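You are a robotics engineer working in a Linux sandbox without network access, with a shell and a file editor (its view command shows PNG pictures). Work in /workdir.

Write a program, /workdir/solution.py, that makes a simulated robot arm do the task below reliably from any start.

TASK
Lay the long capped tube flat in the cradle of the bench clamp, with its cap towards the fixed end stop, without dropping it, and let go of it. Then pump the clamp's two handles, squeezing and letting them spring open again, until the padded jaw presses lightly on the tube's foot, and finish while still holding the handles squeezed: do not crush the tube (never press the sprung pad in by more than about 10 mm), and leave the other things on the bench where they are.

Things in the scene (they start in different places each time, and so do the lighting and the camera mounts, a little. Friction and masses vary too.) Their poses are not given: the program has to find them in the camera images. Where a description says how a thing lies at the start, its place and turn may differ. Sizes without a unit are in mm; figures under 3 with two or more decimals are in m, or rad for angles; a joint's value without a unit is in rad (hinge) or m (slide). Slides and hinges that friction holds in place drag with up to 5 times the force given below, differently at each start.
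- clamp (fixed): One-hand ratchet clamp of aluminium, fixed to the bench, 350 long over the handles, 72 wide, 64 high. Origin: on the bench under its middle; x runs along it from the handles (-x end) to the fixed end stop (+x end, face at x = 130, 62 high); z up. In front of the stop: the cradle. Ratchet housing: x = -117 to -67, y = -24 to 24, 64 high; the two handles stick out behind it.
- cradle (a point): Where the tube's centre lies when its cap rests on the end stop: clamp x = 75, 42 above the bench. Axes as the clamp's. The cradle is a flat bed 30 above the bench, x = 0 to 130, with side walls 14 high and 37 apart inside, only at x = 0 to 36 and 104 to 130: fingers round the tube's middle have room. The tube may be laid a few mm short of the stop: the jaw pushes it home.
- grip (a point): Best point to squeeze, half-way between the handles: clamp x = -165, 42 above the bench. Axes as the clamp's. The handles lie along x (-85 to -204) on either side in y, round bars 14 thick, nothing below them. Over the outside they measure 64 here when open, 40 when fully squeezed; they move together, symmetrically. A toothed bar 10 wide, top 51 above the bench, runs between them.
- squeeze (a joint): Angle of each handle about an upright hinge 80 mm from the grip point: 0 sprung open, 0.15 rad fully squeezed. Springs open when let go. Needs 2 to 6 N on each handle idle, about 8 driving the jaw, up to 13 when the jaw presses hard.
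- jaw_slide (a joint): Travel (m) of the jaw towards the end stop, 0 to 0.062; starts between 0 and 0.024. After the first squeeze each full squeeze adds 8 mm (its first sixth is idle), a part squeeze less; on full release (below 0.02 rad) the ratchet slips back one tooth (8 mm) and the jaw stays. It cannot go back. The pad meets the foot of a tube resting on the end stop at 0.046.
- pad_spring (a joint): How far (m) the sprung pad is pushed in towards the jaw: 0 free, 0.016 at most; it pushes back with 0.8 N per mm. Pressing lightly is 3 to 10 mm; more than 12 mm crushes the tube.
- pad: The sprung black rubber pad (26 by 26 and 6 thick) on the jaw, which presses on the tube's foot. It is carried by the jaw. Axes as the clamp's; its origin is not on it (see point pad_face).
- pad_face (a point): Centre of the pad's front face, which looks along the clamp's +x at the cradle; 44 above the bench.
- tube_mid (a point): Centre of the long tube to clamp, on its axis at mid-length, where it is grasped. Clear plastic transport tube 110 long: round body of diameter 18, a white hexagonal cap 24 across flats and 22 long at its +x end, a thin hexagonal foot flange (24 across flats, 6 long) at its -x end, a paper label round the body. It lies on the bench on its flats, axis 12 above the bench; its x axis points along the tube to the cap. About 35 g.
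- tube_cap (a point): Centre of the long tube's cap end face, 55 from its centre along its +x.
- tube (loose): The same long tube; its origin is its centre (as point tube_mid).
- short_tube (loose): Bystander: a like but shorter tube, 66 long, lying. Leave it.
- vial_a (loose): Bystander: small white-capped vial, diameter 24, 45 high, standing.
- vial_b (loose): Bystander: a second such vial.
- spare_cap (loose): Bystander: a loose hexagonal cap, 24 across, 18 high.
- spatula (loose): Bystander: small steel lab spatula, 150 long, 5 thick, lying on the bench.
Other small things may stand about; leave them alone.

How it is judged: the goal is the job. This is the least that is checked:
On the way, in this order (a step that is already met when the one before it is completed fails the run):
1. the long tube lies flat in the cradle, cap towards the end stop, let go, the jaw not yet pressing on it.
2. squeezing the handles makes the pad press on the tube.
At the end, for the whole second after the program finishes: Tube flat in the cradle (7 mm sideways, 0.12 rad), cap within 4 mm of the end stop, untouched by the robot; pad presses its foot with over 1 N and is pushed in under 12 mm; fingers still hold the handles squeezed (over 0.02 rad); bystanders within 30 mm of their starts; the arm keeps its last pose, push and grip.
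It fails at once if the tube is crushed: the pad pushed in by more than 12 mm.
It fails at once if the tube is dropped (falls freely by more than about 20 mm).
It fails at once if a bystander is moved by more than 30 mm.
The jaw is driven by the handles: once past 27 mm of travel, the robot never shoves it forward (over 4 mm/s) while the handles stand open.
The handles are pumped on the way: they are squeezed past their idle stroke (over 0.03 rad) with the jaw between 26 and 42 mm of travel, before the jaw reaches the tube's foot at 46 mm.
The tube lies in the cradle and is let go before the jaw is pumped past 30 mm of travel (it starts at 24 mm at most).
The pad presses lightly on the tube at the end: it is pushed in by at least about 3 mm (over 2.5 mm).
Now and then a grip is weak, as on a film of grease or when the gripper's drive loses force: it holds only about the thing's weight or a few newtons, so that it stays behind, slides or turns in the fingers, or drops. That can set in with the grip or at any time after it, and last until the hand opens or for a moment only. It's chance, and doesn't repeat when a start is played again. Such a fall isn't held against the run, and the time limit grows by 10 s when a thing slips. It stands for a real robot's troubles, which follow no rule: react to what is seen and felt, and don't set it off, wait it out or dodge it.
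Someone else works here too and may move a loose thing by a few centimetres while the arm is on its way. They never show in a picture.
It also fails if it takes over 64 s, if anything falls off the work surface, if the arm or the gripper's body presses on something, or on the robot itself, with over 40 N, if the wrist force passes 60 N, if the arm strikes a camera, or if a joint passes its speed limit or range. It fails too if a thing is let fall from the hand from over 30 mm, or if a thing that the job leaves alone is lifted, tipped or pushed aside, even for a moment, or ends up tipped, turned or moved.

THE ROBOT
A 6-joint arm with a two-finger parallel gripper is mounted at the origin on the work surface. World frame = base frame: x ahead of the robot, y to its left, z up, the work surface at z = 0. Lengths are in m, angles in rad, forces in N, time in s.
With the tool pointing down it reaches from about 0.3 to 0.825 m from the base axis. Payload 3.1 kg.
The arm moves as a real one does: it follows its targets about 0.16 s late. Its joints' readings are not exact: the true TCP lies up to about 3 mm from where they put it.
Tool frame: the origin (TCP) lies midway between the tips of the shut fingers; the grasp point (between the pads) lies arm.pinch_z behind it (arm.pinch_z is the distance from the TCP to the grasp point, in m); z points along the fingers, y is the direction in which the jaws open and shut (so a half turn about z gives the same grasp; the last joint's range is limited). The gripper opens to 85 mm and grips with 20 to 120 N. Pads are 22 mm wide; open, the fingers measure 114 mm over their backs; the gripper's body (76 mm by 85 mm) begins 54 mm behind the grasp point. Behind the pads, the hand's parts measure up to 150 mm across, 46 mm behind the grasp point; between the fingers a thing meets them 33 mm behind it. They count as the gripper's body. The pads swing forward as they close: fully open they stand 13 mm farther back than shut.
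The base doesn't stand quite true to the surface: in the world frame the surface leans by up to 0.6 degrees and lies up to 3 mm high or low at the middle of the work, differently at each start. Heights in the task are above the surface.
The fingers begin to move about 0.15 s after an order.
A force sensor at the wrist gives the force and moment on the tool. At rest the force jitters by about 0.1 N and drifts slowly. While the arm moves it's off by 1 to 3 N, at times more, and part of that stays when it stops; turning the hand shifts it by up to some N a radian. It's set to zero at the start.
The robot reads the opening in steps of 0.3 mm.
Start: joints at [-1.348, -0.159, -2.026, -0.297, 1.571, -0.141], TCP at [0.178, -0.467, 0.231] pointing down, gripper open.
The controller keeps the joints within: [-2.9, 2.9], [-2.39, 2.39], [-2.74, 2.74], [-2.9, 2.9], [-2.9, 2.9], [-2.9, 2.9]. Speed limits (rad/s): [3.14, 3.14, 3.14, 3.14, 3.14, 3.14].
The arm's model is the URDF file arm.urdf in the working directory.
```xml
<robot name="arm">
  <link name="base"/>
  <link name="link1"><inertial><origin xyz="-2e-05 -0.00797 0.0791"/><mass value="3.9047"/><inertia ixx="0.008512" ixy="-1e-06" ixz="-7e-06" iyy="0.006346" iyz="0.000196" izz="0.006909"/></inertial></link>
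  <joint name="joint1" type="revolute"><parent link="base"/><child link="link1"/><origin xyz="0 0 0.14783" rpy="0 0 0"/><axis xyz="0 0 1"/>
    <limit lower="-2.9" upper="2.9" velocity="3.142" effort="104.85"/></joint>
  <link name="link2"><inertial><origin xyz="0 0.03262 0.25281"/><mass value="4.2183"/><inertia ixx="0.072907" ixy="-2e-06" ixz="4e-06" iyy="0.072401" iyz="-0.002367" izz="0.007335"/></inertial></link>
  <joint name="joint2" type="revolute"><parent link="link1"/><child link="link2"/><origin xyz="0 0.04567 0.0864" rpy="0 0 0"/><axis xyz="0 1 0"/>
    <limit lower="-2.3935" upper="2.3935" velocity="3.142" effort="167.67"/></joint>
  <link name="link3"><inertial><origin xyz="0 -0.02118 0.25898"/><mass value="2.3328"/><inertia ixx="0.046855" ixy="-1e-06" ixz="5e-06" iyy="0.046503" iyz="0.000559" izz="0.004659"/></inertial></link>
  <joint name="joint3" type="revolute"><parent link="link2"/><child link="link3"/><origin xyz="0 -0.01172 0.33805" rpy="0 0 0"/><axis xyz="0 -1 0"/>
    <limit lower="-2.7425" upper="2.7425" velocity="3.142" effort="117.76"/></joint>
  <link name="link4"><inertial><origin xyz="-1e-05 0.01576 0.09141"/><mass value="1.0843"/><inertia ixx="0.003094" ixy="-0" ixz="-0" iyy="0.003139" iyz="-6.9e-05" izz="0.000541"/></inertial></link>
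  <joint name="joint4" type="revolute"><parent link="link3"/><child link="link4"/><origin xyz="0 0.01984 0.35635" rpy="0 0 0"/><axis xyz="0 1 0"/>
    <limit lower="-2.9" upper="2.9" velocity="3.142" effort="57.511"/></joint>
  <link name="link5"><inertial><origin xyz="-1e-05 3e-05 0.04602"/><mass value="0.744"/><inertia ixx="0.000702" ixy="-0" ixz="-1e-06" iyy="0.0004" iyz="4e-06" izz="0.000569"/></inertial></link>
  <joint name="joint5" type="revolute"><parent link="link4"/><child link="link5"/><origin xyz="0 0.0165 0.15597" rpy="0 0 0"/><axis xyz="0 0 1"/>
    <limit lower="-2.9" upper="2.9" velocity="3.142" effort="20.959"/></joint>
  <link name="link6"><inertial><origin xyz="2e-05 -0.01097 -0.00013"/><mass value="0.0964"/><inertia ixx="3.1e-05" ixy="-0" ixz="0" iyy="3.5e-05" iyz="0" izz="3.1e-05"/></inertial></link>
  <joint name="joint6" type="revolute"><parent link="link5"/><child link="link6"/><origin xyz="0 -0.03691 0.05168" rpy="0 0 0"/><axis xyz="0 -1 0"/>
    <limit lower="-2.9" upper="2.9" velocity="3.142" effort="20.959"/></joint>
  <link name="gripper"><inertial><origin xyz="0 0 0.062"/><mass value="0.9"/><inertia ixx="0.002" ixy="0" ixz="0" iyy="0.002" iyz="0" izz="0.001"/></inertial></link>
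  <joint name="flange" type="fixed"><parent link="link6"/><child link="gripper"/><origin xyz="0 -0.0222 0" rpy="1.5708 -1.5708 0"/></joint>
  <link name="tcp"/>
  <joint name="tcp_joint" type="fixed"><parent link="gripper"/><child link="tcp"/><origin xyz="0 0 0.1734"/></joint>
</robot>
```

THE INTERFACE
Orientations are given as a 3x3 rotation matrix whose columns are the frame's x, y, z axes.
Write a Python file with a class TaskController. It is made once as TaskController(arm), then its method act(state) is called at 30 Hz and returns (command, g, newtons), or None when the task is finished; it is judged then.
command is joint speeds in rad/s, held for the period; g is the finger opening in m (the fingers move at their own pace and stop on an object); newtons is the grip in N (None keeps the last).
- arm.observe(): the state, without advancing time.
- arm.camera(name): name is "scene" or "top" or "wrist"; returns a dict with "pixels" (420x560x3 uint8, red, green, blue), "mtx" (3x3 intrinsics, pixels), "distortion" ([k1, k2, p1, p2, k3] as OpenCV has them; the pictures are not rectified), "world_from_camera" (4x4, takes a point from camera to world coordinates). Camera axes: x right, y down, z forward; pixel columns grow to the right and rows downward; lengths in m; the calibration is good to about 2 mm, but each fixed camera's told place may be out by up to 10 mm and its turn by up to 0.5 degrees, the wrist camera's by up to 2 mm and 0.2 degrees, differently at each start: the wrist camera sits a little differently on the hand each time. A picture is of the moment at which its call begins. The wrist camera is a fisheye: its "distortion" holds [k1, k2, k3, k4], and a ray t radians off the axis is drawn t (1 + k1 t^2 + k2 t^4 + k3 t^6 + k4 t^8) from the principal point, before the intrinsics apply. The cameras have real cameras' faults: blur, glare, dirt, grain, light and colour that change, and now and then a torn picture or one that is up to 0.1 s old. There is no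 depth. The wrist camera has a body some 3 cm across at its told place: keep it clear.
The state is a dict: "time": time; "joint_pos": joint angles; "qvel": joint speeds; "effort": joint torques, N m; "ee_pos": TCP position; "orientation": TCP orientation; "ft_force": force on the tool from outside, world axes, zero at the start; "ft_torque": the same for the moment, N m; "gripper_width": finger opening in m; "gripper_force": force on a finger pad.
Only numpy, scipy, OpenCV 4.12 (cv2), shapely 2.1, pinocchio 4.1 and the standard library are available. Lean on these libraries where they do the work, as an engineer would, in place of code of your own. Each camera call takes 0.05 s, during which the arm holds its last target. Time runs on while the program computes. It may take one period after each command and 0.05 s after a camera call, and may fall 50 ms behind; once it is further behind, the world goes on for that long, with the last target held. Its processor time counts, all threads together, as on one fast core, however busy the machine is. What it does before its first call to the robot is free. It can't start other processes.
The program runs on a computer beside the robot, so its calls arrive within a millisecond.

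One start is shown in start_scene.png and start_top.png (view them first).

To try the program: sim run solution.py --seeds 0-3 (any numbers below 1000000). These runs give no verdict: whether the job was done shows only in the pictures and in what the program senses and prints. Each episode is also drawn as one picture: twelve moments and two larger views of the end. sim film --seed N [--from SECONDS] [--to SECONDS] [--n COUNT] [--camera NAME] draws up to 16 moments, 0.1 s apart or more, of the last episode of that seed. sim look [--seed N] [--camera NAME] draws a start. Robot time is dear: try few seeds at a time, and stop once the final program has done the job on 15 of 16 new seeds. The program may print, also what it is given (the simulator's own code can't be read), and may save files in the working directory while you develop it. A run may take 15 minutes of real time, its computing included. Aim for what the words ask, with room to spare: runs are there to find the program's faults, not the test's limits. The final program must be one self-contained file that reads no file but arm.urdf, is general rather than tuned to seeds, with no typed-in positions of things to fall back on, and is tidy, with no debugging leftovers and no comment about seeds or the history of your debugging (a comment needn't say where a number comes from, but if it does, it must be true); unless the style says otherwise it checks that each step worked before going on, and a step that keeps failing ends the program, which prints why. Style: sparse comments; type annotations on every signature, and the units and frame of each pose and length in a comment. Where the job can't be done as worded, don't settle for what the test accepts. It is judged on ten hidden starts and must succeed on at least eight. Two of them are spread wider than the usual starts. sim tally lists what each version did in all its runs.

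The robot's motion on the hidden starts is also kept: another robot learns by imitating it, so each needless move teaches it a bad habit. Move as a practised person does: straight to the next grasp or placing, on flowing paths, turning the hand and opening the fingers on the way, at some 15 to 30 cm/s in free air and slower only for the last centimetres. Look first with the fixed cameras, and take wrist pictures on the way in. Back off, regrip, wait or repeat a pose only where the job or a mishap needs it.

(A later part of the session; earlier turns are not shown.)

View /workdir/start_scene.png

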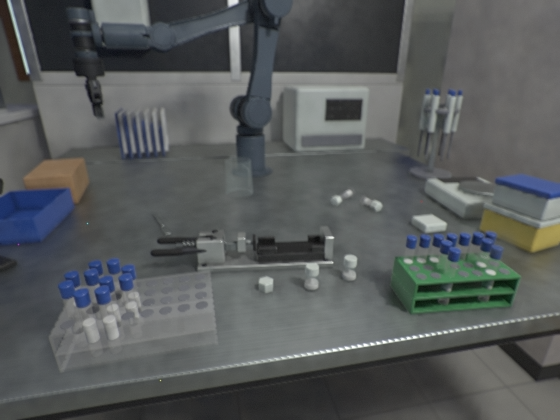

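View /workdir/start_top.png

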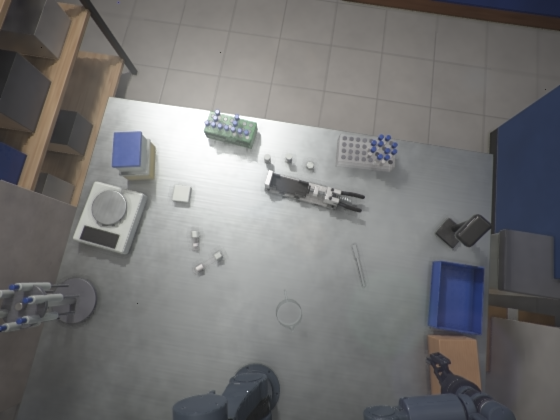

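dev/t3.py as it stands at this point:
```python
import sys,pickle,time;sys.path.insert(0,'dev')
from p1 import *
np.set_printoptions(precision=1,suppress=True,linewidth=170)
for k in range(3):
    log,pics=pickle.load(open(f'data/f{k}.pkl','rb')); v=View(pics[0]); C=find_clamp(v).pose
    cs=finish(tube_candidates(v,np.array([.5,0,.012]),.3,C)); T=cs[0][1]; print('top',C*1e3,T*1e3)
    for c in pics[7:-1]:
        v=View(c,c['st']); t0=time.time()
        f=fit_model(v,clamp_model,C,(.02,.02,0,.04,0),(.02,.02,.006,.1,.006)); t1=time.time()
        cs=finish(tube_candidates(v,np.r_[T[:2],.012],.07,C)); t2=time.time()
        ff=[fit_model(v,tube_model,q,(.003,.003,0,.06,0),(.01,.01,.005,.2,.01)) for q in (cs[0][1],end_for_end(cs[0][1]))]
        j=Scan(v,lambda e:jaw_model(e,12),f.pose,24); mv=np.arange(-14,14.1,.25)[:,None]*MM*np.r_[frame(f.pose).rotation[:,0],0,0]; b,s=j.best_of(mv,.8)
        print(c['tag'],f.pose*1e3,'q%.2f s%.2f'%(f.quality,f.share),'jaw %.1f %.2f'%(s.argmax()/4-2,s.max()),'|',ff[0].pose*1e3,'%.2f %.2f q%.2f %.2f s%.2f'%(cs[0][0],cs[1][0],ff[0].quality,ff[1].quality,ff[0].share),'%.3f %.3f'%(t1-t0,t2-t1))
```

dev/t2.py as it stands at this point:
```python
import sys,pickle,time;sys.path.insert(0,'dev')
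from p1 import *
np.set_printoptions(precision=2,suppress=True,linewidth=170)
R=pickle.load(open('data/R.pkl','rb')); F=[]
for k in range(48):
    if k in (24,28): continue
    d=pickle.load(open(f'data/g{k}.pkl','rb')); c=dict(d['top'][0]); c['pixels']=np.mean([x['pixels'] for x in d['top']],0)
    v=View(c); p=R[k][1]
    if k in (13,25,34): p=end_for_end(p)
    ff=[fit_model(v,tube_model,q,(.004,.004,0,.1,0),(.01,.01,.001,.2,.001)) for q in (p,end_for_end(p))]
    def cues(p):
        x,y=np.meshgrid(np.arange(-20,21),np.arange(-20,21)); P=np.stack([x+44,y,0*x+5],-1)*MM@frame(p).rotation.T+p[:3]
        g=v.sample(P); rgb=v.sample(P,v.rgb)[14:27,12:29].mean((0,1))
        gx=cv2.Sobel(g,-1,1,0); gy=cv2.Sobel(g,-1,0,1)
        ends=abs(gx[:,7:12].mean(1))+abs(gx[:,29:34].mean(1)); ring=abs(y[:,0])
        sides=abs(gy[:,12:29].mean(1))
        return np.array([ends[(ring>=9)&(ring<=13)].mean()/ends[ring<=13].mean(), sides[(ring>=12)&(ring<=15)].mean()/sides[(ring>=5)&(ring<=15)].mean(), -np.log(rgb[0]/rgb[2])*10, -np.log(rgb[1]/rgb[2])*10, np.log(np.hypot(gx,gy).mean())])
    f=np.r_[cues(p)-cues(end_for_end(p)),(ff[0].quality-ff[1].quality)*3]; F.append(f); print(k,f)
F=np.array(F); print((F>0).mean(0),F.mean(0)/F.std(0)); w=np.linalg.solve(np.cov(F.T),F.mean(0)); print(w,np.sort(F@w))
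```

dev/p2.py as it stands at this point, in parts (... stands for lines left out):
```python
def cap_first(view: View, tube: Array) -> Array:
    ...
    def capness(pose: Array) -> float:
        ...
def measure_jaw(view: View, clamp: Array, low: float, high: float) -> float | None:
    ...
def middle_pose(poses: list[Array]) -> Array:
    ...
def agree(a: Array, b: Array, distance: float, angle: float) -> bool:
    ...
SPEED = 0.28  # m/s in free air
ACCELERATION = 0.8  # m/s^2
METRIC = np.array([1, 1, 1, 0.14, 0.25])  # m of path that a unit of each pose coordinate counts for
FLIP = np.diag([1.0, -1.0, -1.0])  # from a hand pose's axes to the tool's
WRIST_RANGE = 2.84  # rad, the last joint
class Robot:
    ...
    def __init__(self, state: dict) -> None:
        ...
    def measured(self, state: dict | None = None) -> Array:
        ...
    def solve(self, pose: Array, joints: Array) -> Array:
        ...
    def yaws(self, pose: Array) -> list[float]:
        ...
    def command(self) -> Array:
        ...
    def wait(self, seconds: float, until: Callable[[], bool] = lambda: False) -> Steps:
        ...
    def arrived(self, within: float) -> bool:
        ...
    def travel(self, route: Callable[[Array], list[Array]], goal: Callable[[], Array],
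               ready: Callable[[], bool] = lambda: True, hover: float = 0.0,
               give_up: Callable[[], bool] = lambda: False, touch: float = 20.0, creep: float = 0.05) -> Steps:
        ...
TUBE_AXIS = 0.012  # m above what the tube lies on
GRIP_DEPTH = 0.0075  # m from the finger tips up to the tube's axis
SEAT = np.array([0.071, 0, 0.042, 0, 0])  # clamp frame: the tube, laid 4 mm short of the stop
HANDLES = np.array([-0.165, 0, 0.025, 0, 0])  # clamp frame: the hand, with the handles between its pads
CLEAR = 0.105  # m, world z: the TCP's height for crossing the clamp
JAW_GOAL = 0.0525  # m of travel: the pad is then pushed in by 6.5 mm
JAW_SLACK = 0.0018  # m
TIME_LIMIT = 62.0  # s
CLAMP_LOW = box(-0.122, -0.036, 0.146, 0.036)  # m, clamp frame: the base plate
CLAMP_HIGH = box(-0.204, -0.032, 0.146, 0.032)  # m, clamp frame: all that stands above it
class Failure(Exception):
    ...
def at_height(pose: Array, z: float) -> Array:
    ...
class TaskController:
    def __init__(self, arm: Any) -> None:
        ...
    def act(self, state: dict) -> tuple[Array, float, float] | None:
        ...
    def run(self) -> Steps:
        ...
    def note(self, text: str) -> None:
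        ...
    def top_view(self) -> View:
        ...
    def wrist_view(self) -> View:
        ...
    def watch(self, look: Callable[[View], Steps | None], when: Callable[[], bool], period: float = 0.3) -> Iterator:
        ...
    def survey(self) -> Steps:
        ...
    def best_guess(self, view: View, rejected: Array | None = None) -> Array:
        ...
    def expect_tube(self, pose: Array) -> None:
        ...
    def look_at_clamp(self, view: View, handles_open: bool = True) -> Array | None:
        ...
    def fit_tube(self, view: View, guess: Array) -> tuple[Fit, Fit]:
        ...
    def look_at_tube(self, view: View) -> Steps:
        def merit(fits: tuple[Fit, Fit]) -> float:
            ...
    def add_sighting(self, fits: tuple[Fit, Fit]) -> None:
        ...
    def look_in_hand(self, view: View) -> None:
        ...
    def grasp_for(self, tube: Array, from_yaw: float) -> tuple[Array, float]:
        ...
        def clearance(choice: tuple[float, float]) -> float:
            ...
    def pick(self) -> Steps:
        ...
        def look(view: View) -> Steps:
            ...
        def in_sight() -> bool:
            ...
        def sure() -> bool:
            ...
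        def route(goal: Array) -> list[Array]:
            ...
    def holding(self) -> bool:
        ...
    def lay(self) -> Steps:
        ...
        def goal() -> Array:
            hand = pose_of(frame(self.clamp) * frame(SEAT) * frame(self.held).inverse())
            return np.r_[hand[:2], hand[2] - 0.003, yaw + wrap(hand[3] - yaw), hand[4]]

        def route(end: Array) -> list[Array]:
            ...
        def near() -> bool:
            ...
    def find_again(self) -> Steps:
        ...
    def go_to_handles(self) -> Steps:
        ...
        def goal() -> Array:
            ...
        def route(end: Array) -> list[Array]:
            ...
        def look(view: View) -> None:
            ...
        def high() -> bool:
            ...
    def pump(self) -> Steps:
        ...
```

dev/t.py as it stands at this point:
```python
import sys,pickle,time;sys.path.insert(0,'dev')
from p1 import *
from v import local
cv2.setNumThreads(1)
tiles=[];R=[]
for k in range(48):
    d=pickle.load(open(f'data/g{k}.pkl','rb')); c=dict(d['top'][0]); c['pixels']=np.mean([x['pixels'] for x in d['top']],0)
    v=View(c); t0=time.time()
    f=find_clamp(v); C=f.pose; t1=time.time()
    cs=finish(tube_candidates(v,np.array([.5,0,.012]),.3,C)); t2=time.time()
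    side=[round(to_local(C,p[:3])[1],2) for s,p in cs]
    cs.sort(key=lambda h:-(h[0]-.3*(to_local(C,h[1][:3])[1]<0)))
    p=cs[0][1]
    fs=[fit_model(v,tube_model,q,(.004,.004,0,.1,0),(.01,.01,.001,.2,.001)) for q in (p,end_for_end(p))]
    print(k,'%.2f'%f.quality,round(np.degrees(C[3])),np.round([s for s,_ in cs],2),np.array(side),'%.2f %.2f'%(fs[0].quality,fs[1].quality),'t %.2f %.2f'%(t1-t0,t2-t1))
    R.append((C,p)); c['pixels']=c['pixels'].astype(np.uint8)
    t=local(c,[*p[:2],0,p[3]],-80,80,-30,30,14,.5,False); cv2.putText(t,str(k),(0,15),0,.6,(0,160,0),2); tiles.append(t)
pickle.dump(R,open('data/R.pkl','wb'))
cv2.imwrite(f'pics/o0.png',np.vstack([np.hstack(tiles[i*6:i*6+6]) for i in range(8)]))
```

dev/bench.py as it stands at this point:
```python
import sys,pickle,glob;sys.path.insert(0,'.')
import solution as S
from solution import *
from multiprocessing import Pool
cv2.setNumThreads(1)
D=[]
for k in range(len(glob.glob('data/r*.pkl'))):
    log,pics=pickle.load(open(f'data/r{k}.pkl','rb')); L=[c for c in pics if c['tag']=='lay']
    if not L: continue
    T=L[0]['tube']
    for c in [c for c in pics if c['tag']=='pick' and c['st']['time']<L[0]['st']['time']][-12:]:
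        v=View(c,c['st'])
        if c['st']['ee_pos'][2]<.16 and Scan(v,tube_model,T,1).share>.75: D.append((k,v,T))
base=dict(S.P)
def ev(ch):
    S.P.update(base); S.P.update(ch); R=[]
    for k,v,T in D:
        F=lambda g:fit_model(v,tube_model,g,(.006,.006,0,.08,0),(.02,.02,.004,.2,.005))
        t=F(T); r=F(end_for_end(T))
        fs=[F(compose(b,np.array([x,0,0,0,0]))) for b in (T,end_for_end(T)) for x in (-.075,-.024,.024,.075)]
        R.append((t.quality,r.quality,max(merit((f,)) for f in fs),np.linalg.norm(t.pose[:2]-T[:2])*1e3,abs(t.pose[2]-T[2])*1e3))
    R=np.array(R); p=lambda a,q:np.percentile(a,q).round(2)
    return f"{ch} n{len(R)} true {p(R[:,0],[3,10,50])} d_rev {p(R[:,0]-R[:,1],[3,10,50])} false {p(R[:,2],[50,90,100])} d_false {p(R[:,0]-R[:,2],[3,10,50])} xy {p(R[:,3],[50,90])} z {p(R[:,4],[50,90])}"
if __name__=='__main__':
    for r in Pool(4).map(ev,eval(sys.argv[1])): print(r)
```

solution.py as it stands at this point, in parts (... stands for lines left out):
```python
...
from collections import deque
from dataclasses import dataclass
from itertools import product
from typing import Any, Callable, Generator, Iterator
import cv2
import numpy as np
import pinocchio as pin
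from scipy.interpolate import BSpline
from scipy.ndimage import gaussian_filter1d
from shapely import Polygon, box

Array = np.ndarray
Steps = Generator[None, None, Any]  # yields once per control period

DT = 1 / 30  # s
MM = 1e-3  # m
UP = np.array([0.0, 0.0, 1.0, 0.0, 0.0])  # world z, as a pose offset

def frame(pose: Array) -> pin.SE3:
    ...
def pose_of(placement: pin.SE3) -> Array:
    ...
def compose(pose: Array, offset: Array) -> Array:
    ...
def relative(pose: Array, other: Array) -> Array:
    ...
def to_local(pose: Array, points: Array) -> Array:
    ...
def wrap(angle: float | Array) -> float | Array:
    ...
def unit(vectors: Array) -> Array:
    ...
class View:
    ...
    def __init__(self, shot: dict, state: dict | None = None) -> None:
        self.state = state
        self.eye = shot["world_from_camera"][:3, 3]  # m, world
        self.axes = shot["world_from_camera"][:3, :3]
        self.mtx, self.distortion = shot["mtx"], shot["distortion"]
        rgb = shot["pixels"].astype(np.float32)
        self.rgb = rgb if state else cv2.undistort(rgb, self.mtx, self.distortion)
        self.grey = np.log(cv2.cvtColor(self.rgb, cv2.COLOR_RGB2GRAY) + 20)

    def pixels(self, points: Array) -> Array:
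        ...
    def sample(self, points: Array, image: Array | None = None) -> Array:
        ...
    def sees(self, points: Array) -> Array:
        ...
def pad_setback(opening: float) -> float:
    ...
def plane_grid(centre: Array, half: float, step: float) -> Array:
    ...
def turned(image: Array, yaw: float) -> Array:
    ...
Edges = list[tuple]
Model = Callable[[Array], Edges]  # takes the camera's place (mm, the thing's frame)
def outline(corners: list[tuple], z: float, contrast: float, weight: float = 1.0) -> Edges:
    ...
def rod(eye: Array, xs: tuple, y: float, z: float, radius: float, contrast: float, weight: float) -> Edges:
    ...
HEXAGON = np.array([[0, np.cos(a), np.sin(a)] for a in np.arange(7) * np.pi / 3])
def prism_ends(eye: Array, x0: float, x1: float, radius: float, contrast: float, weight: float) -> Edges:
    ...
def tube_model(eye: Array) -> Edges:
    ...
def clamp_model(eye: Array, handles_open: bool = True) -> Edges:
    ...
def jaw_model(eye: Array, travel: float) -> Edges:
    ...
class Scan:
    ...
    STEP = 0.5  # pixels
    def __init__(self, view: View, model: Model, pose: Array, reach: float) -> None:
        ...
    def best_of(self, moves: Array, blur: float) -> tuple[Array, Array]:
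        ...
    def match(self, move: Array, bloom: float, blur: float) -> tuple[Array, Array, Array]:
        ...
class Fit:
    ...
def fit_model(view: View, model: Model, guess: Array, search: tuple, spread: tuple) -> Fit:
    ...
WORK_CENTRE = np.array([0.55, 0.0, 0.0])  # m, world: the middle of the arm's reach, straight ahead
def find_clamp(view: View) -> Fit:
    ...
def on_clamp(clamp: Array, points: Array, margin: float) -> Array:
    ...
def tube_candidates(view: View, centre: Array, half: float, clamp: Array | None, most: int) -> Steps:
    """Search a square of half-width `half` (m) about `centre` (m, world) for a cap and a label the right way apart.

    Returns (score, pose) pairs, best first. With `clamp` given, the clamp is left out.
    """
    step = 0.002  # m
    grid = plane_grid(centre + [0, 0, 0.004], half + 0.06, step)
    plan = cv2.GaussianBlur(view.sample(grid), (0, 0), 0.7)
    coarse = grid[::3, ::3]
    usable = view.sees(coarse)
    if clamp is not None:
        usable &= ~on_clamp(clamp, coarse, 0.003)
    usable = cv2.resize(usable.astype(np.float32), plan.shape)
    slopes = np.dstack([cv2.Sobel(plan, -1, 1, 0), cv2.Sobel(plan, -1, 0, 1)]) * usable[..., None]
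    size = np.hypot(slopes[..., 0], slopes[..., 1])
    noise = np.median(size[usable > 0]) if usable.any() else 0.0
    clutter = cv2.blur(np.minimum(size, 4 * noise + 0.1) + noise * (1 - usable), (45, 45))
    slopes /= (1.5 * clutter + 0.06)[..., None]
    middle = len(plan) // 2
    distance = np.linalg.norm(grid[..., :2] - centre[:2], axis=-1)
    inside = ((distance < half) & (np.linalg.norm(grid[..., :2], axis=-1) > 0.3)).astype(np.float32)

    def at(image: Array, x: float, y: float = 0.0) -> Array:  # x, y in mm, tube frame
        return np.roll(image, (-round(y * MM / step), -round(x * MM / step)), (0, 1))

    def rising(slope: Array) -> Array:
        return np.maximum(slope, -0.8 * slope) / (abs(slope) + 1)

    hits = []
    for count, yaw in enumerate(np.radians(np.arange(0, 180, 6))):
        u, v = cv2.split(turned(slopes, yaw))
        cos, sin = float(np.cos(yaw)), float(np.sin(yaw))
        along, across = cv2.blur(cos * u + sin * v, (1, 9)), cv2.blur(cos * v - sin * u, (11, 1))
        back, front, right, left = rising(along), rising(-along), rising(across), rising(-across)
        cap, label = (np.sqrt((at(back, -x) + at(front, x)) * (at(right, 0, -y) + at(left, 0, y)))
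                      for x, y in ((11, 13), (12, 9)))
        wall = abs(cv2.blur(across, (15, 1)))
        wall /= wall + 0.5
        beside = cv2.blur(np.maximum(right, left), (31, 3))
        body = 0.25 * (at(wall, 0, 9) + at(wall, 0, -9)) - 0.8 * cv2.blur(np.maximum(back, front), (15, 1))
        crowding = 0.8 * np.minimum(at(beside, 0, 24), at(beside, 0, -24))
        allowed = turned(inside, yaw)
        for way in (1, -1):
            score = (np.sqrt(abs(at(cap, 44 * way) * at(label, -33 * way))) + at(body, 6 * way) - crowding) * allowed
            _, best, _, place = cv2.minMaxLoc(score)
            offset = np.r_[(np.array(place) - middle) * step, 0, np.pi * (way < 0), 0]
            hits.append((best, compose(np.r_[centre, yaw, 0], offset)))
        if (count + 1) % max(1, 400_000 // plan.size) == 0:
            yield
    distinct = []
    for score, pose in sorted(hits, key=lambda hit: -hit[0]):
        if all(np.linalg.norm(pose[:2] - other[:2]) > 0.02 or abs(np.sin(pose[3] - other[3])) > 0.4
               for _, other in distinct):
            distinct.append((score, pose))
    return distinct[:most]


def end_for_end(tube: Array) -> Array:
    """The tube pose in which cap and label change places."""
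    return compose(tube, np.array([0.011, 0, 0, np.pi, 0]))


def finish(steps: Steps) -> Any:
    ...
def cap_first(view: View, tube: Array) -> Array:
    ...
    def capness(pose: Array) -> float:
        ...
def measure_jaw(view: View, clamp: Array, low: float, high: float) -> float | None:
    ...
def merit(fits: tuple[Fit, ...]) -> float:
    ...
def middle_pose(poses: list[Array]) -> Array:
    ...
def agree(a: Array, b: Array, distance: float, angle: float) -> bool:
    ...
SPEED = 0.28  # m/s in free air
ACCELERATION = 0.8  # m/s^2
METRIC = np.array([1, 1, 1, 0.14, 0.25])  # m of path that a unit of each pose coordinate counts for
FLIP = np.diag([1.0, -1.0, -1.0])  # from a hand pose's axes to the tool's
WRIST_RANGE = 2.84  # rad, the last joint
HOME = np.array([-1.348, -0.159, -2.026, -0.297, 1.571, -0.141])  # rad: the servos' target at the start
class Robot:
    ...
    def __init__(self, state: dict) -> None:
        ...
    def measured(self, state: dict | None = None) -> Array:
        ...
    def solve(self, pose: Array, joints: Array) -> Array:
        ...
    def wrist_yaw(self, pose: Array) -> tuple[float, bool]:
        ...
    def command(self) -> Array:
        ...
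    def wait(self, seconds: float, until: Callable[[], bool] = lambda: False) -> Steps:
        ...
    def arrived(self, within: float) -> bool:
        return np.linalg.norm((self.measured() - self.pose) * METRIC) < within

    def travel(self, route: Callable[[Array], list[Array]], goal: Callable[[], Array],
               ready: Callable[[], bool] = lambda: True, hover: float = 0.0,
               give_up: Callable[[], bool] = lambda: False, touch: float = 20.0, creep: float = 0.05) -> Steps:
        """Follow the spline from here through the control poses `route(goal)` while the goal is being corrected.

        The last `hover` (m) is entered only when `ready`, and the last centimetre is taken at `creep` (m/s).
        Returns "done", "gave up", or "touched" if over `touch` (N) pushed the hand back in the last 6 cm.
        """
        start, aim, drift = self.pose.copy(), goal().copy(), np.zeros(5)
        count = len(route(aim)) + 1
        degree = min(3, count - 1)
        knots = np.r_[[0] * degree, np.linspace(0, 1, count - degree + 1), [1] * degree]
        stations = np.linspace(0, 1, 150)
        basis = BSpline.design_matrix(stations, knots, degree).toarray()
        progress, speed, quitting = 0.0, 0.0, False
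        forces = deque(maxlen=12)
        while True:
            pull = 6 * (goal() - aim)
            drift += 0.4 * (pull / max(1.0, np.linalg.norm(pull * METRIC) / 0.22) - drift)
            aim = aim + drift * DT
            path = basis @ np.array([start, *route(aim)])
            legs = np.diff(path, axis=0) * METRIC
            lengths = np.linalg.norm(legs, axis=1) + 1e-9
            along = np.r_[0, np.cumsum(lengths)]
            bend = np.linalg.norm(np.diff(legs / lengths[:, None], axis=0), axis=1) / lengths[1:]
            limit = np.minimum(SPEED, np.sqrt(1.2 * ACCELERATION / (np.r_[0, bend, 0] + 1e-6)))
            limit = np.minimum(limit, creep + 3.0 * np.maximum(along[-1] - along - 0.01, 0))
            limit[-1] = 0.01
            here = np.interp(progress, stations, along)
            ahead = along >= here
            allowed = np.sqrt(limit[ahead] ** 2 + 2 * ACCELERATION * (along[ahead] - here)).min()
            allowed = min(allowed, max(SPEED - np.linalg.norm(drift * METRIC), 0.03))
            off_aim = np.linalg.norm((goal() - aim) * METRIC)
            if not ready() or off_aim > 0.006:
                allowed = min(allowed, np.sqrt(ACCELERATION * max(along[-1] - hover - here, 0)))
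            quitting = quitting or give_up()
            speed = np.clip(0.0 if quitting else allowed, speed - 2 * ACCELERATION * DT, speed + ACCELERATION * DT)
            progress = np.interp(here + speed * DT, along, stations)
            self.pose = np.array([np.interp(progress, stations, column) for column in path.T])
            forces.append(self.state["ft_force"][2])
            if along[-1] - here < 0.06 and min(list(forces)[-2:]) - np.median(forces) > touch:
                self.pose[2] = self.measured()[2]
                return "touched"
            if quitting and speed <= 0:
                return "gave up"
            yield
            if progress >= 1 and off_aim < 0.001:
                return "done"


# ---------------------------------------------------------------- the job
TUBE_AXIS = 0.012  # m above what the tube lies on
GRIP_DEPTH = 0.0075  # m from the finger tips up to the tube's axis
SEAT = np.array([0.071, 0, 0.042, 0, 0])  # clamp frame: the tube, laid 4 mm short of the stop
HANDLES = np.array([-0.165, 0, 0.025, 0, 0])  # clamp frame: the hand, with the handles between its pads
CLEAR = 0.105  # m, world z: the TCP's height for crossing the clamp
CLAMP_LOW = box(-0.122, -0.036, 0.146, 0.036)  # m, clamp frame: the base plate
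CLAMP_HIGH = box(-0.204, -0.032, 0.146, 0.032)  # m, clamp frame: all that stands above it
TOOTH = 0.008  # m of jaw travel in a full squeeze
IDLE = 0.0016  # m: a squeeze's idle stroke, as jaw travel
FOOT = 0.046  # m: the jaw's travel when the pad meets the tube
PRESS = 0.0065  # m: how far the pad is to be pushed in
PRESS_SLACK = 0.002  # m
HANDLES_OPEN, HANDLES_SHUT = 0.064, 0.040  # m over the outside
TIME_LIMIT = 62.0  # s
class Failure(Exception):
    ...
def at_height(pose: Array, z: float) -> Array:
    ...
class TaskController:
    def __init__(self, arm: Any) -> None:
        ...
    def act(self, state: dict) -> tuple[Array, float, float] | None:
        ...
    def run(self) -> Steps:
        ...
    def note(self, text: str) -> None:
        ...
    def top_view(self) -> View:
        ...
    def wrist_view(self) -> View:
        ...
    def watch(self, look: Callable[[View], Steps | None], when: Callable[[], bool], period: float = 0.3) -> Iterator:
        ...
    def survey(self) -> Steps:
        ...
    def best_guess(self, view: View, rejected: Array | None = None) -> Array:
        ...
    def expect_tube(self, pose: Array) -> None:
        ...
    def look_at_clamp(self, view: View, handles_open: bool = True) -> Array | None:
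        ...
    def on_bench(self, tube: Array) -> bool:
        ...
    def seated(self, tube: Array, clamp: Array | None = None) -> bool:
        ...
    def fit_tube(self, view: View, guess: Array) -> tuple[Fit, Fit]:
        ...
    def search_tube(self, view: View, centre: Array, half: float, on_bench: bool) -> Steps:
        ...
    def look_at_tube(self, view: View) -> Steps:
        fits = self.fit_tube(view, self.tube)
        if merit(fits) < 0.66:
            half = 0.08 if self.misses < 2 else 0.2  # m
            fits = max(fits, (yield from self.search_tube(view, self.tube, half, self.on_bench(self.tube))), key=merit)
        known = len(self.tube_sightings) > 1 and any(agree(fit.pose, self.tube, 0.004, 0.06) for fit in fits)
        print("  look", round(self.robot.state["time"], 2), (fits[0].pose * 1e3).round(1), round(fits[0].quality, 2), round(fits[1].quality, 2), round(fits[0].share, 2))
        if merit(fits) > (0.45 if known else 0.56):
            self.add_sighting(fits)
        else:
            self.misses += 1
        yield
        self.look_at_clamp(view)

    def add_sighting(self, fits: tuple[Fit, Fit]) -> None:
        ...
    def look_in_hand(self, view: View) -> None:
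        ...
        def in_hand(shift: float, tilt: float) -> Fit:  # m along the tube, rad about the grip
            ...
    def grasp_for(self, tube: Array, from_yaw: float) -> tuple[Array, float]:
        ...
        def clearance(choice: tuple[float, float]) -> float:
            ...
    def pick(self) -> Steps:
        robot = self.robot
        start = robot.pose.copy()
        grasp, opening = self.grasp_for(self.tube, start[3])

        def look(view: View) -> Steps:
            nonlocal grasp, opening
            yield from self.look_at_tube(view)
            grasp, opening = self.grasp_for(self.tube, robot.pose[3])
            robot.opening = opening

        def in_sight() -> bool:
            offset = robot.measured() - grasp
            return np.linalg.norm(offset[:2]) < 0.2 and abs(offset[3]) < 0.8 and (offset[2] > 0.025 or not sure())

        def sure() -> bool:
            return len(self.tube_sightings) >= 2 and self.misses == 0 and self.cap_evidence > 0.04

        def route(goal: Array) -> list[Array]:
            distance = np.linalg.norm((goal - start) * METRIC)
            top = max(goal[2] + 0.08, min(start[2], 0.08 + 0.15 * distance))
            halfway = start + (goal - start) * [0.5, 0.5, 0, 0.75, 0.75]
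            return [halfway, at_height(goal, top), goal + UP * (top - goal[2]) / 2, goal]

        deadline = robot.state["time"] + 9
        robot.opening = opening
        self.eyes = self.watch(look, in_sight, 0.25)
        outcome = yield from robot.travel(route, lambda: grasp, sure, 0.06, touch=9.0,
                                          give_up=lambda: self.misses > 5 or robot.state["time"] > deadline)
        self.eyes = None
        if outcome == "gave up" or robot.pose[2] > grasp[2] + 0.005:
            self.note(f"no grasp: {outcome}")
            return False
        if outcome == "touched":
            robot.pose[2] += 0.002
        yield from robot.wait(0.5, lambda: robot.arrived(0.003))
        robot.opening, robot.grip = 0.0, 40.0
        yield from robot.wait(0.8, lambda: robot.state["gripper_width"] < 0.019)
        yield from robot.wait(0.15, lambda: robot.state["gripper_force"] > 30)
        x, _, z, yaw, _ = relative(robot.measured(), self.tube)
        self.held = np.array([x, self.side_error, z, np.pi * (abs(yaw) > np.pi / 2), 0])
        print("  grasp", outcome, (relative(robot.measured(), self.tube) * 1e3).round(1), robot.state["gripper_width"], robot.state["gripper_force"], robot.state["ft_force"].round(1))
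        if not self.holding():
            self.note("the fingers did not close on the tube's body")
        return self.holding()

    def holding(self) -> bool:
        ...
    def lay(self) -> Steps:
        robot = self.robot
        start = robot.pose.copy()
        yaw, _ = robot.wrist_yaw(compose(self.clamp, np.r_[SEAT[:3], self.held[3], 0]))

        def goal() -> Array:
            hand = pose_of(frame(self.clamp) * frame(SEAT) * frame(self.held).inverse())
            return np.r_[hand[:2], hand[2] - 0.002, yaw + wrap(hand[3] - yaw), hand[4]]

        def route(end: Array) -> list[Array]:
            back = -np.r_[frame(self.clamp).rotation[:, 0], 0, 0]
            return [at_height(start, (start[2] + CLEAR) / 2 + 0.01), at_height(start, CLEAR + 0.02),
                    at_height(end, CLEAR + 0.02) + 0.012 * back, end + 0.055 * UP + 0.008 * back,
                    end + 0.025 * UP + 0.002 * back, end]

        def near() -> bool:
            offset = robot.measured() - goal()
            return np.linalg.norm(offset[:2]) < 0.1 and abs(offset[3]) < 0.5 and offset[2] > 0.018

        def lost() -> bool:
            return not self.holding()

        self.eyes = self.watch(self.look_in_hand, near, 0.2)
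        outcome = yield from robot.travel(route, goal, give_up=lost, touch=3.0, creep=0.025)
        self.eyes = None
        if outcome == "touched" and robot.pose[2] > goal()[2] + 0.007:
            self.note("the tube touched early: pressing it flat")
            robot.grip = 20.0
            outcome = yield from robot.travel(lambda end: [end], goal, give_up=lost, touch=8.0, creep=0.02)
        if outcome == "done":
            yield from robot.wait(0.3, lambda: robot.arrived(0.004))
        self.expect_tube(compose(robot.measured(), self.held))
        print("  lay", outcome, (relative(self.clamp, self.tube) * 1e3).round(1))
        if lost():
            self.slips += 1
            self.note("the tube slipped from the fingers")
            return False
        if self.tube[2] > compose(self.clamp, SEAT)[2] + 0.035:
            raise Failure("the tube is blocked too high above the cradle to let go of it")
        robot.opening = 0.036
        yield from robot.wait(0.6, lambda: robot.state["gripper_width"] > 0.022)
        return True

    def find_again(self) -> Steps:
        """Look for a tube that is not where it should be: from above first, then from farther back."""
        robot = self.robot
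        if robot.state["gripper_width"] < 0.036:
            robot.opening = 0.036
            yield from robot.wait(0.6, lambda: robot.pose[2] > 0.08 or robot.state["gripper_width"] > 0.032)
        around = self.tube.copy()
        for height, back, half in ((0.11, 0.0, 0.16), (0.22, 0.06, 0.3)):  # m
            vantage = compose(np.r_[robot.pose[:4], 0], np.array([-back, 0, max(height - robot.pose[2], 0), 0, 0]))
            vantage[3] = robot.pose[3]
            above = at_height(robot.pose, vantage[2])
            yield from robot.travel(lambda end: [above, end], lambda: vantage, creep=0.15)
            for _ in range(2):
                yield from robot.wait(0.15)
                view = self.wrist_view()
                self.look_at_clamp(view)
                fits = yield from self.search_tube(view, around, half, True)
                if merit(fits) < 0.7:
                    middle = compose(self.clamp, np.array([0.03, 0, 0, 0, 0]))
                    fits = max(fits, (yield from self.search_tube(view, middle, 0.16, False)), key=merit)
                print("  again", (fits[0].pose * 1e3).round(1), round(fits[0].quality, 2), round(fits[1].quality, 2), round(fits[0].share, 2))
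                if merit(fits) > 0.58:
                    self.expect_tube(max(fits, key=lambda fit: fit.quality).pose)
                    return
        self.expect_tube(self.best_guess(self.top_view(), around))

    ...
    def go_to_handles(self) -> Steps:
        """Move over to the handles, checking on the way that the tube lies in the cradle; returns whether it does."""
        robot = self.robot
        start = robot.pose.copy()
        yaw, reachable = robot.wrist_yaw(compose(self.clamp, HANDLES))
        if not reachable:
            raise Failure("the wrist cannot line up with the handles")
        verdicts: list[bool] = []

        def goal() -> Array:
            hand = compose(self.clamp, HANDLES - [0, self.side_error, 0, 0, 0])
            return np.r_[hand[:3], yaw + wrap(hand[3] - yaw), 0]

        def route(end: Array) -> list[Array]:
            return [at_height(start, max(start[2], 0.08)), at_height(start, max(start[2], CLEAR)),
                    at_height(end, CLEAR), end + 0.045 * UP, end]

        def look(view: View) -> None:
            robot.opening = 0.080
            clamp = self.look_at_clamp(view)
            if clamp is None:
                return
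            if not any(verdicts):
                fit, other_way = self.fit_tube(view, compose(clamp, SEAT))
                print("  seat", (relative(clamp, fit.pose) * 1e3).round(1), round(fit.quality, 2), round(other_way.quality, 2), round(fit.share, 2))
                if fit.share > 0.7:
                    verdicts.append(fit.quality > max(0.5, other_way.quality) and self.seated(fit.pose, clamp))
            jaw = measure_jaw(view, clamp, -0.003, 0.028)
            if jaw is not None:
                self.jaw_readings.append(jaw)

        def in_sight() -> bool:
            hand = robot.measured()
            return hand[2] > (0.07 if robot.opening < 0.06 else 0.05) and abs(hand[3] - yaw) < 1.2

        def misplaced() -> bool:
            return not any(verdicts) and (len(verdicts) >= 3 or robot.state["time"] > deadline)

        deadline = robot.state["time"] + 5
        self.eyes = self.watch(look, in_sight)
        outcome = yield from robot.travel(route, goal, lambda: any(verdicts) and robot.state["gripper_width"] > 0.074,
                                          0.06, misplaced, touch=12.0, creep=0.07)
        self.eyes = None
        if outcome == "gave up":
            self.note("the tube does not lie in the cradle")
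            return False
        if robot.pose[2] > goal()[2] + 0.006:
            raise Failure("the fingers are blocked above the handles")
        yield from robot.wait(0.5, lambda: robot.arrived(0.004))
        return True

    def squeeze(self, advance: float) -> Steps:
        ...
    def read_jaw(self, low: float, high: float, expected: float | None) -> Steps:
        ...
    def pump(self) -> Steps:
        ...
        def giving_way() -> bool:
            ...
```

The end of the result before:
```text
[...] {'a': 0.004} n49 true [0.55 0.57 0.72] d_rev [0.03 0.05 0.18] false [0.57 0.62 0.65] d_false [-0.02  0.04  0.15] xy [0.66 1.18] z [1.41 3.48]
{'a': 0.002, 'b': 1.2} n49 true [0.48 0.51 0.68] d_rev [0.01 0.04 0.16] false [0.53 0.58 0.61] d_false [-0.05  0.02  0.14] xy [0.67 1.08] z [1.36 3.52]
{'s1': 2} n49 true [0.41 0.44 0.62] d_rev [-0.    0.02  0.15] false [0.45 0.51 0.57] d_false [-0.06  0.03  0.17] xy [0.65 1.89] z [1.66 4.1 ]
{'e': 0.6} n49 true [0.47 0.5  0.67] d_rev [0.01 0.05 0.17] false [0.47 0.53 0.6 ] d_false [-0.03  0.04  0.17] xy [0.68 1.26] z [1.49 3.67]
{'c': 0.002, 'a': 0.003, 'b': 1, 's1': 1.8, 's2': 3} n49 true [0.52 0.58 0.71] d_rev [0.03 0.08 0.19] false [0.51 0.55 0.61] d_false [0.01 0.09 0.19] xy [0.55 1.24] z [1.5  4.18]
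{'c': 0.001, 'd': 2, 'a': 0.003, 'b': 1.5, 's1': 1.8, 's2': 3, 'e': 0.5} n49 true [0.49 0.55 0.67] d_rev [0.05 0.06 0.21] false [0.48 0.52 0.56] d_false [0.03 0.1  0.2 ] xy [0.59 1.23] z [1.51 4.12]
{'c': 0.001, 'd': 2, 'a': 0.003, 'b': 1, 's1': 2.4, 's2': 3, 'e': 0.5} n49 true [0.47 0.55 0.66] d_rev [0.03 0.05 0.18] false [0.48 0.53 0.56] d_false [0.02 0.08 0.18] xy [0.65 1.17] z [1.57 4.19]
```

```bash
cd /workdir; python3 - <<'E'
exec(open('dev/ed.py').read())
rep("np.hypot(slope, tint / (","np.hypot(slope, np.maximum(tint, -P['n'] * tint) / (")
rep("e=0.25)","e=0.25, n=0)")
rep("c=100, d=1.5","c=0.001, d=1")
save()
E
OMP_NUM_THREADS=1 python3 dev/bench.py "[{},dict(n=1),dict(d=.5),dict(a=.02),dict(a=.015,b=1),dict(a=.02,d=.5),dict(s1=1),dict(e=.6),dict(s2=1.5),dict(s2=3),dict(a=.02,d=.5,e=.6),dict(a=.03,d=.7,e=.4,s1=1.1)]"
```

```text
{} n49 true [0.61 0.67 0.77] d_rev [0.07 0.14 0.24] false [0.53 0.61 0.63] d_false [0.1  0.15 0.23] xy [0.49 1.17] z [1.47 4.13]
{'n': 1} n49 true [0.61 0.68 0.77] d_rev [0.07 0.14 0.22] false [0.56 0.61 0.68] d_false [0.08 0.12 0.21] xy [0.49 1.16] z [1.5  4.12]
{'d': 0.5} n49 true [0.66 0.7  0.79] d_rev [0.08 0.16 0.25] false [0.56 0.64 0.66] d_false [0.11 0.13 0.22] xy [0.61 1.23] z [1.89 4.13]
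{'a': 0.02} n49 true [0.61 0.65 0.75] d_rev [0.09 0.17 0.26] false [0.51 0.57 0.63] d_false [0.12 0.16 0.25] xy [0.67 1.24] z [2.  4.1]
{'a': 0.015, 'b': 1} n49 true [0.61 0.65 0.75] d_rev [0.09 0.17 0.25] false [0.51 0.57 0.64] d_false [0.12 0.15 0.24] xy [0.67 1.23] z [2.09 4.12]
{'a': 0.02, 'd': 0.5} n49 true [0.63 0.67 0.78] d_rev [0.09 0.15 0.25] false [0.53 0.59 0.68] d_false [0.12 0.16 0.24] xy [0.66 1.32] z [2.18 4.34]
{'s1': 1} n49 true [0.64 0.69 0.78] d_rev [0.09 0.13 0.24] false [0.56 0.62 0.65] d_false [0.12 0.14 0.22] xy [0.45 1.21] z [1.37 4.24]
{'e': 0.6} n49 true [0.59 0.66 0.77] d_rev [0.09 0.14 0.25] false [0.52 0.58 0.64] d_false [0.1  0.16 0.24] xy [0.51 1.22] z [1.64 4.18]
{'s2': 1.5} n49 true [0.64 0.68 0.79] d_rev [0.03 0.15 0.25] false [0.57 0.62 0.67] d_false [0.12 0.13 0.21] xy [0.59 1.2 ] z [1.49 4.39]
{'s2': 3} n49 true [0.61 0.66 0.75] d_rev [0.09 0.12 0.23] false [0.52 0.58 0.63] d_false [0.09 0.15 0.22] xy [0.52 1.24] z [1.37 4.18]
{'a': 0.02, 'd': 0.5, 'e': 0.6} n49 true [0.62 0.66 0.77] d_rev [0.11 0.16 0.26] false [0.52 0.59 0.67] d_false [0.12 0.16 0.24] xy [0.66 1.3 ] z [2.11 4.38]
{'a': 0.03, 'd': 0.7, 'e': 0.4, 's1': 1.1} n49 true [0.6  0.64 0.75] d_rev [0.11 0.15 0.25] false [0.5  0.57 0.66] d_false [0.12 0.16 0.24] xy [0.68 1.3 ] z [2.12 4.37]
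```

```bash
cd /workdir; python3 - <<'E'
exec(open('dev/ed.py').read())
between("P = dict(","Array = np","")
rep("P['s1']","1.2");rep("P['s2']","2.2");rep("P['a'] + P['b']","0.014 + 0.6");rep("P['e']","0.4")
rep("np.maximum(tint, -P['n'] * tint) / (P['c'] + P['d'] * np.median(abs(tint))))","tint.clip(0) / (0.001 + np.median(abs(tint))))  # the tube is warmer than the bench")
between("        fits = self.fit_tube(view, self.tube)\n","        print(\"  look\"",'''        fits = self.fit_tube(view, self.tube)
        if merit(fits) < 0.7:
            half = 0.08 if self.misses < 2 else 0.2  # m
            found = yield from self.search_tube(view, self.tube, half, self.on_bench(self.tube))
            if merit(found) > merit(fits) + 0.05:
                fits = found
        known = self.tube_sightings and any(agree(fit.pose, self.tube, 0.004, 0.06) for fit in fits)
''')
rep("(0.45 if known else 0.56)","(0.5 if known else 0.61)")
rep("merit(fits) > 0.58","merit(fits) > 0.62")
rep("""            if progress >= 1 and off_aim < 0.001:
                return "done"
""","""            if progress >= 1 and off_aim < 0.001:
                overtime += DT
                if self.arrived(within) or overtime > 0.4:
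                    return "done"
""")
rep("progress, speed, quitting = 0.0, 0.0, False","progress, speed, overtime, quitting = 0.0, 0.0, 0.0, False")
rep("touch: float = 20.0, creep: float = 0.05) -> Steps:","touch: float = 20.0, creep: float = 0.05,\n               within: float = 0.004) -> Steps:")
rep("""        Returns "done", "gave up", or "touched" if over""","""        Returns "done" once `within` (m) of the goal, "gave up", or "touched" if over""")
rep("""(N) pushed the hand back in the last 6 cm.""","""(N) pushed the hand back
        in the last 6 cm.""")
rep("self.pose[2] = self.measured()[2]\n","self.pose[2] = self.measured()[2] + 0.001\n")
rep("""        if outcome == "touched":
            robot.pose[2] += 0.002
        yield from robot.wait(0.5, lambda: robot.arrived(0.003))
""","""        if outcome == "touched":
            robot.pose[2] += 0.003
""")
rep("""        yield from robot.wait(0.5, lambda: robot.arrived(0.004))
""","")
rep("""        if outcome == "done":
            yield from robot.wait(0.3, lambda: robot.arrived(0.004))
""","")
rep("hand[2] - 0.003, yaw","hand[2] - 0.001, yaw")
rep("touch=3.5, creep=0.025","touch=3.0, creep=0.02, within=0.002")
rep("goal()[2] + 0.009","goal()[2] + 0.008")
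rep("creep + 3.0 * np.maximum(along[-1] - along - 0.01, 0)","creep + 3.5 * np.maximum(along[-1] - along - 0.007, 0)")
rep("and the last centimetre is taken","and the last millimetres are taken")
rep("""        self.grey = np.log(cv2.cvtColor(self.rgb, cv2.COLOR_RGB2GRAY) + 20)
""","""        self.grey = np.log(cv2.cvtColor(self.rgb, cv2.COLOR_RGB2GRAY) + 20)
""")
save()
E
cat > dev/t.py <<'E'
import sys,pickle,time,glob;sys.path.insert(0,'.')
from solution import *
from multiprocessing import Pool
R=pickle.load(open('data/R.pkl','rb'))
def warm(v,K): v.grey=v.grey+K*cv2.GaussianBlur(np.log((v.rgb[...,:2].mean(2)+20)/(v.rgb[...,2]+20)),(0,0),1)
def ev(K):
  o=[]
  for k in range(48):
    d=pickle.load(open(f'data/g{k}.pkl','rb')); c=dict(d['top'][0]); c['pixels']=np.median([x['pixels'] for x in d['top']],0)
    v=View(c); t=TaskController(None); f=find_clamp(v); t.clamp=f.pose; warm(v,K)
    p=t.best_guess(v); T=end_for_end(R[k][1]) if k in (13,25,34) else R[k][1]
    if f.quality<.65 or not agree(f.pose,R[k][0],.01,.05): o.append((k,'clamp',f.quality))
    if not agree(p,T,.02,.3): o.append((k,'flip' if agree(p,T,.02,4) else 'miss',p[[0,1,3]].round(2).tolist()))
  import bench
  n=0
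  for k,v,T in bench.D:
    warm(v,K); h=finish(tube_candidates(v,np.r_[T[:2]+.015,.012],.08,None,3)); n+=not any(agree(p,T,.006,.12) or agree(end_for_end(p),T,.006,.12) for _,p in h)
  return K,o,n
if __name__=='__main__':
    for r in Pool(4,maxtasksperchild=1).map(ev,[0,1,2,3],1): print(r)
E
sed -i 's/^base=dict(S.P)/base=0/' dev/bench.py; OMP_NUM_THREADS=1 python3 dev/t.py
```

```text
(0, [(12, 'flip', [0.54, 0.14, 0.73]), (13, 'flip', [0.49, 0.05, 0.52]), (20, 'flip', [0.43, -0.12, 0.52]), (23, 'flip', [0.51, -0.03, 2.2]), (24, 'miss', [0.44, 0.05, -1.99]), (28, 'miss', [0.54, 0.16, -0.63]), (33, 'flip', [0.52, 0.16, -1.78]), (34, 'flip', [0.45, 0.19, 1.88])], 15)
(1, [(12, 'flip', [0.54, 0.14, 0.73]), (13, 'flip', [0.49, 0.05, 0.52]), (20, 'flip', [0.43, -0.12, 0.52]), (24, 'miss', [0.44, 0.05, -1.99]), (28, 'miss', [0.54, 0.16, -0.63]), (33, 'flip', [0.52, 0.16, -1.78]), (34, 'flip', [0.45, 0.19, 1.88])], 15)
(2, [(12, 'flip', [0.54, 0.14, 0.73]), (13, 'flip', [0.49, 0.05, 0.52]), (24, 'miss', [0.44, 0.05, -1.99]), (28, 'miss', [0.54, 0.16, -0.63]), (33, 'flip', [0.52, 0.16, -1.78]), (34, 'flip', [0.45, 0.19, 1.88])], 12)
(3, [(12, 'flip', [0.54, 0.14, 0.73]), (13, 'flip', [0.49, 0.05, 0.52]), (24, 'miss', [0.44, 0.05, -1.99]), (28, 'miss', [0.54, 0.16, -0.63]), (33, 'flip', [0.52, 0.16, -1.78])], 10)
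```

```bash
cd /workdir; python3 - <<'E'
exec(open('dev/ed.py').read())
rep("""        self.grey = np.log(cv2.cvtColor(self.rgb, cv2.COLOR_RGB2GRAY) + 20)
""","""        self.grey = np.log(cv2.cvtColor(self.rgb, cv2.COLOR_RGB2GRAY) + 20)

    def ivory(self) -> Array:
        \"\"\"Log brightness plus warmth of colour, in which the tube's cap and label stand out best.\"\"\"
        warmth = np.log((self.rgb[..., :2].mean(2) + 20) / (self.rgb[..., 2] + 20))
        return self.grey + 3 * cv2.GaussianBlur(warmth, (0, 0), 1)
""")
rep("cv2.GaussianBlur(view.sample(grid), (0, 0), 0.7)","cv2.GaussianBlur(view.sample(grid, view.ivory()), (0, 0), 0.7)")
rep("-33 * way","-32 * way"); rep("np.array([0.011, 0, 0, np.pi, 0])","np.array([0.012, 0, 0, np.pi, 0])")
save()
E
cat > dev/t3.py <<'E'
import sys;sys.path.insert(0,'.')
from solution import *
import bench
np.set_printoptions(precision=1)
for k,v,T in bench.D:
    h=finish(tube_candidates(v,np.r_[T[:2]+.015,.012],.08,None,3))
    if not any(agree(p,T,.006,.12) or agree(end_for_end(p),T,.006,.12) for _,p in h): print(k,v.state['ee_pos'][2].round(3),[(round(s,2),(relative(T,p)[[0,1,3]]*[1e3,1e3,57])) for s,p in h])
E
cat > dev/t2.py <<'E'
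import sys,pickle,time;sys.path.insert(0,'.')
from solution import *
np.set_printoptions(precision=2,suppress=True,linewidth=170)
R=pickle.load(open('data/R.pkl','rb')); F=[]
for k in range(48):
    d=pickle.load(open(f'data/g{k}.pkl','rb')); c=dict(d['top'][0]); c['pixels']=np.median([x['pixels'] for x in d['top']],0)
    v=View(c); t=TaskController(None); t.clamp=R[k][0]; p=t.best_guess(v)
    T=end_for_end(R[k][1]) if k in (13,25,34) else R[k][1]
    if k==24: T[3]=-2.
    if k==28: T[3]=-.63
    if np.cos(p[3]-T[3])<0: p=end_for_end(p)
    ff=[fit_model(v,tube_model,q,(.004,.004,0,.1,0),(.01,.01,.001,.2,.001)) for q in (p,end_for_end(p))]
    iv=v.ivory()
    def cues(p):
        x,y=np.meshgrid(np.arange(36,53),np.arange(-16,17)); P=np.stack([x,y,0*x+5],-1)*MM@frame(p).rotation.T+p[:3]; a=abs(y[:,0]); o=[]
        for im in (v.grey,iv,iv-v.grey):
            s=abs(np.gradient(v.sample(P,im).mean(1))); o.append(s[a>=12].mean()/s[a>=5].mean())
        r,g,b=v.sample(P,v.rgb)[a<7].mean((0,1))+1
        x,y=np.meshgrid(np.arange(24,65),np.arange(-22,23)); P=np.stack([x,y,0*x+5],-1)*MM@frame(p).rotation.T+p[:3]; w=v.sample(P,iv-v.grey); w-=np.median(w[[0,1,-1,-2]]); w=w[:,12:29].mean(1).clip(0)
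        return np.array(o+[10*np.log(b/g),np.log(w.sum()/(w.max()+1e-3)+1)])
    b=max(ff,key=lambda f:f.quality).pose; b=b if np.cos(b[3]-p[3])>0 else end_for_end(b)
    f=np.r_[cues(p)-cues(end_for_end(p)),(cues(b)-cues(end_for_end(b)))[[0,4]],(ff[0].quality-ff[1].quality)*3]; F.append(f)
F=np.array(F); print((F>0).mean(0),F.mean(0)/F.std(0)); w=np.linalg.solve(np.cov(F.T),F.mean(0)); print(w,np.sort(F@w)[:10]); np.save('data/F.npy',F)
E
OMP_NUM_THREADS=1 python3 dev/t3.py & OMP_NUM_THREADS=1 python3 dev/t2.py; wait
```

```text
3 0.049 [(1.1, array([ 1.2, -8.8, 10.1])), (1.07, array([-21.1, -14.2,  -7.8])), (0.88, array([-15.2, -45.8, -49.6]))]
5 0.057 [(1.15, array([  11.3,   -3.5, -171.9])), (0.9, array([  4.7,  13.6, -22.7])), (0.84, array([-40.3, -16.2, -10.8]))]
5 0.025 [(1.17, array([  1.5, -10.6,  13.1])), (1.06, array([  8.8, -15.4, 168.3])), (1.05, array([-0.1, 10.7, -4.8]))]
8 0.028 [(1.35, array([  1.2, -11.2,  10.7])), (0.92, array([-6.3, 11.5, 22.6])), (0.92, array([ 10.3, -15.7, 165.9]))]
9 0.041 [(0.84, array([-27.5,  17.6, -19.1])), (0.83, array([  7.1, -18.5, 165.9])), (0.75, array([ 18.8, -19.2, 136.1]))]
9 0.037 [(0.87, array([-14.7, -18.6, 160. ])), (0.81, array([  9.3,  -8.8, 177.9])), (0.78, array([-19.5,  -1.2,  10.7]))]
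9 0.036 [(0.83, array([ -9.4, -18.7, 165.9])), (0.78, array([  9.3, -10.8, 177.9])), (0.76, array([ 18. , -22.9, 130.1]))]
9 0.041 [(0.87, array([-36.4,  16.5, -19.1])), (0.85, array([ -21. ,   -0.8, -174.3])), (0.73, array([ -6.4, -20.3, -31. ]))]
9 0.038 [(0.94, array([-53.4, -21.5,   4.8])), (0.81, array([-48.3, -23.8, 160. ])), (0.75, array([-10.3,  14.8,  10.7]))]
10 0.05 [(1.15, array([ 18.2,   0.2, 178.3])), (0.89, array([  9.2, -19.4, 154.4])), (0.89, array([  7.3,  10.1, -24.6]))]
[0.9  0.94 0.9  0.52 0.85 0.96 0.9  0.96] [1.4  1.69 1.06 0.37 0.47 1.52 0.45 1.45]
[ -8.89  11.42   0.7    3.86 -16.92   4.12  17.11   0.42] [0.13 0.39 0.46 1.6  1.79 1.97 2.74 2.85 3.33 3.48]
```

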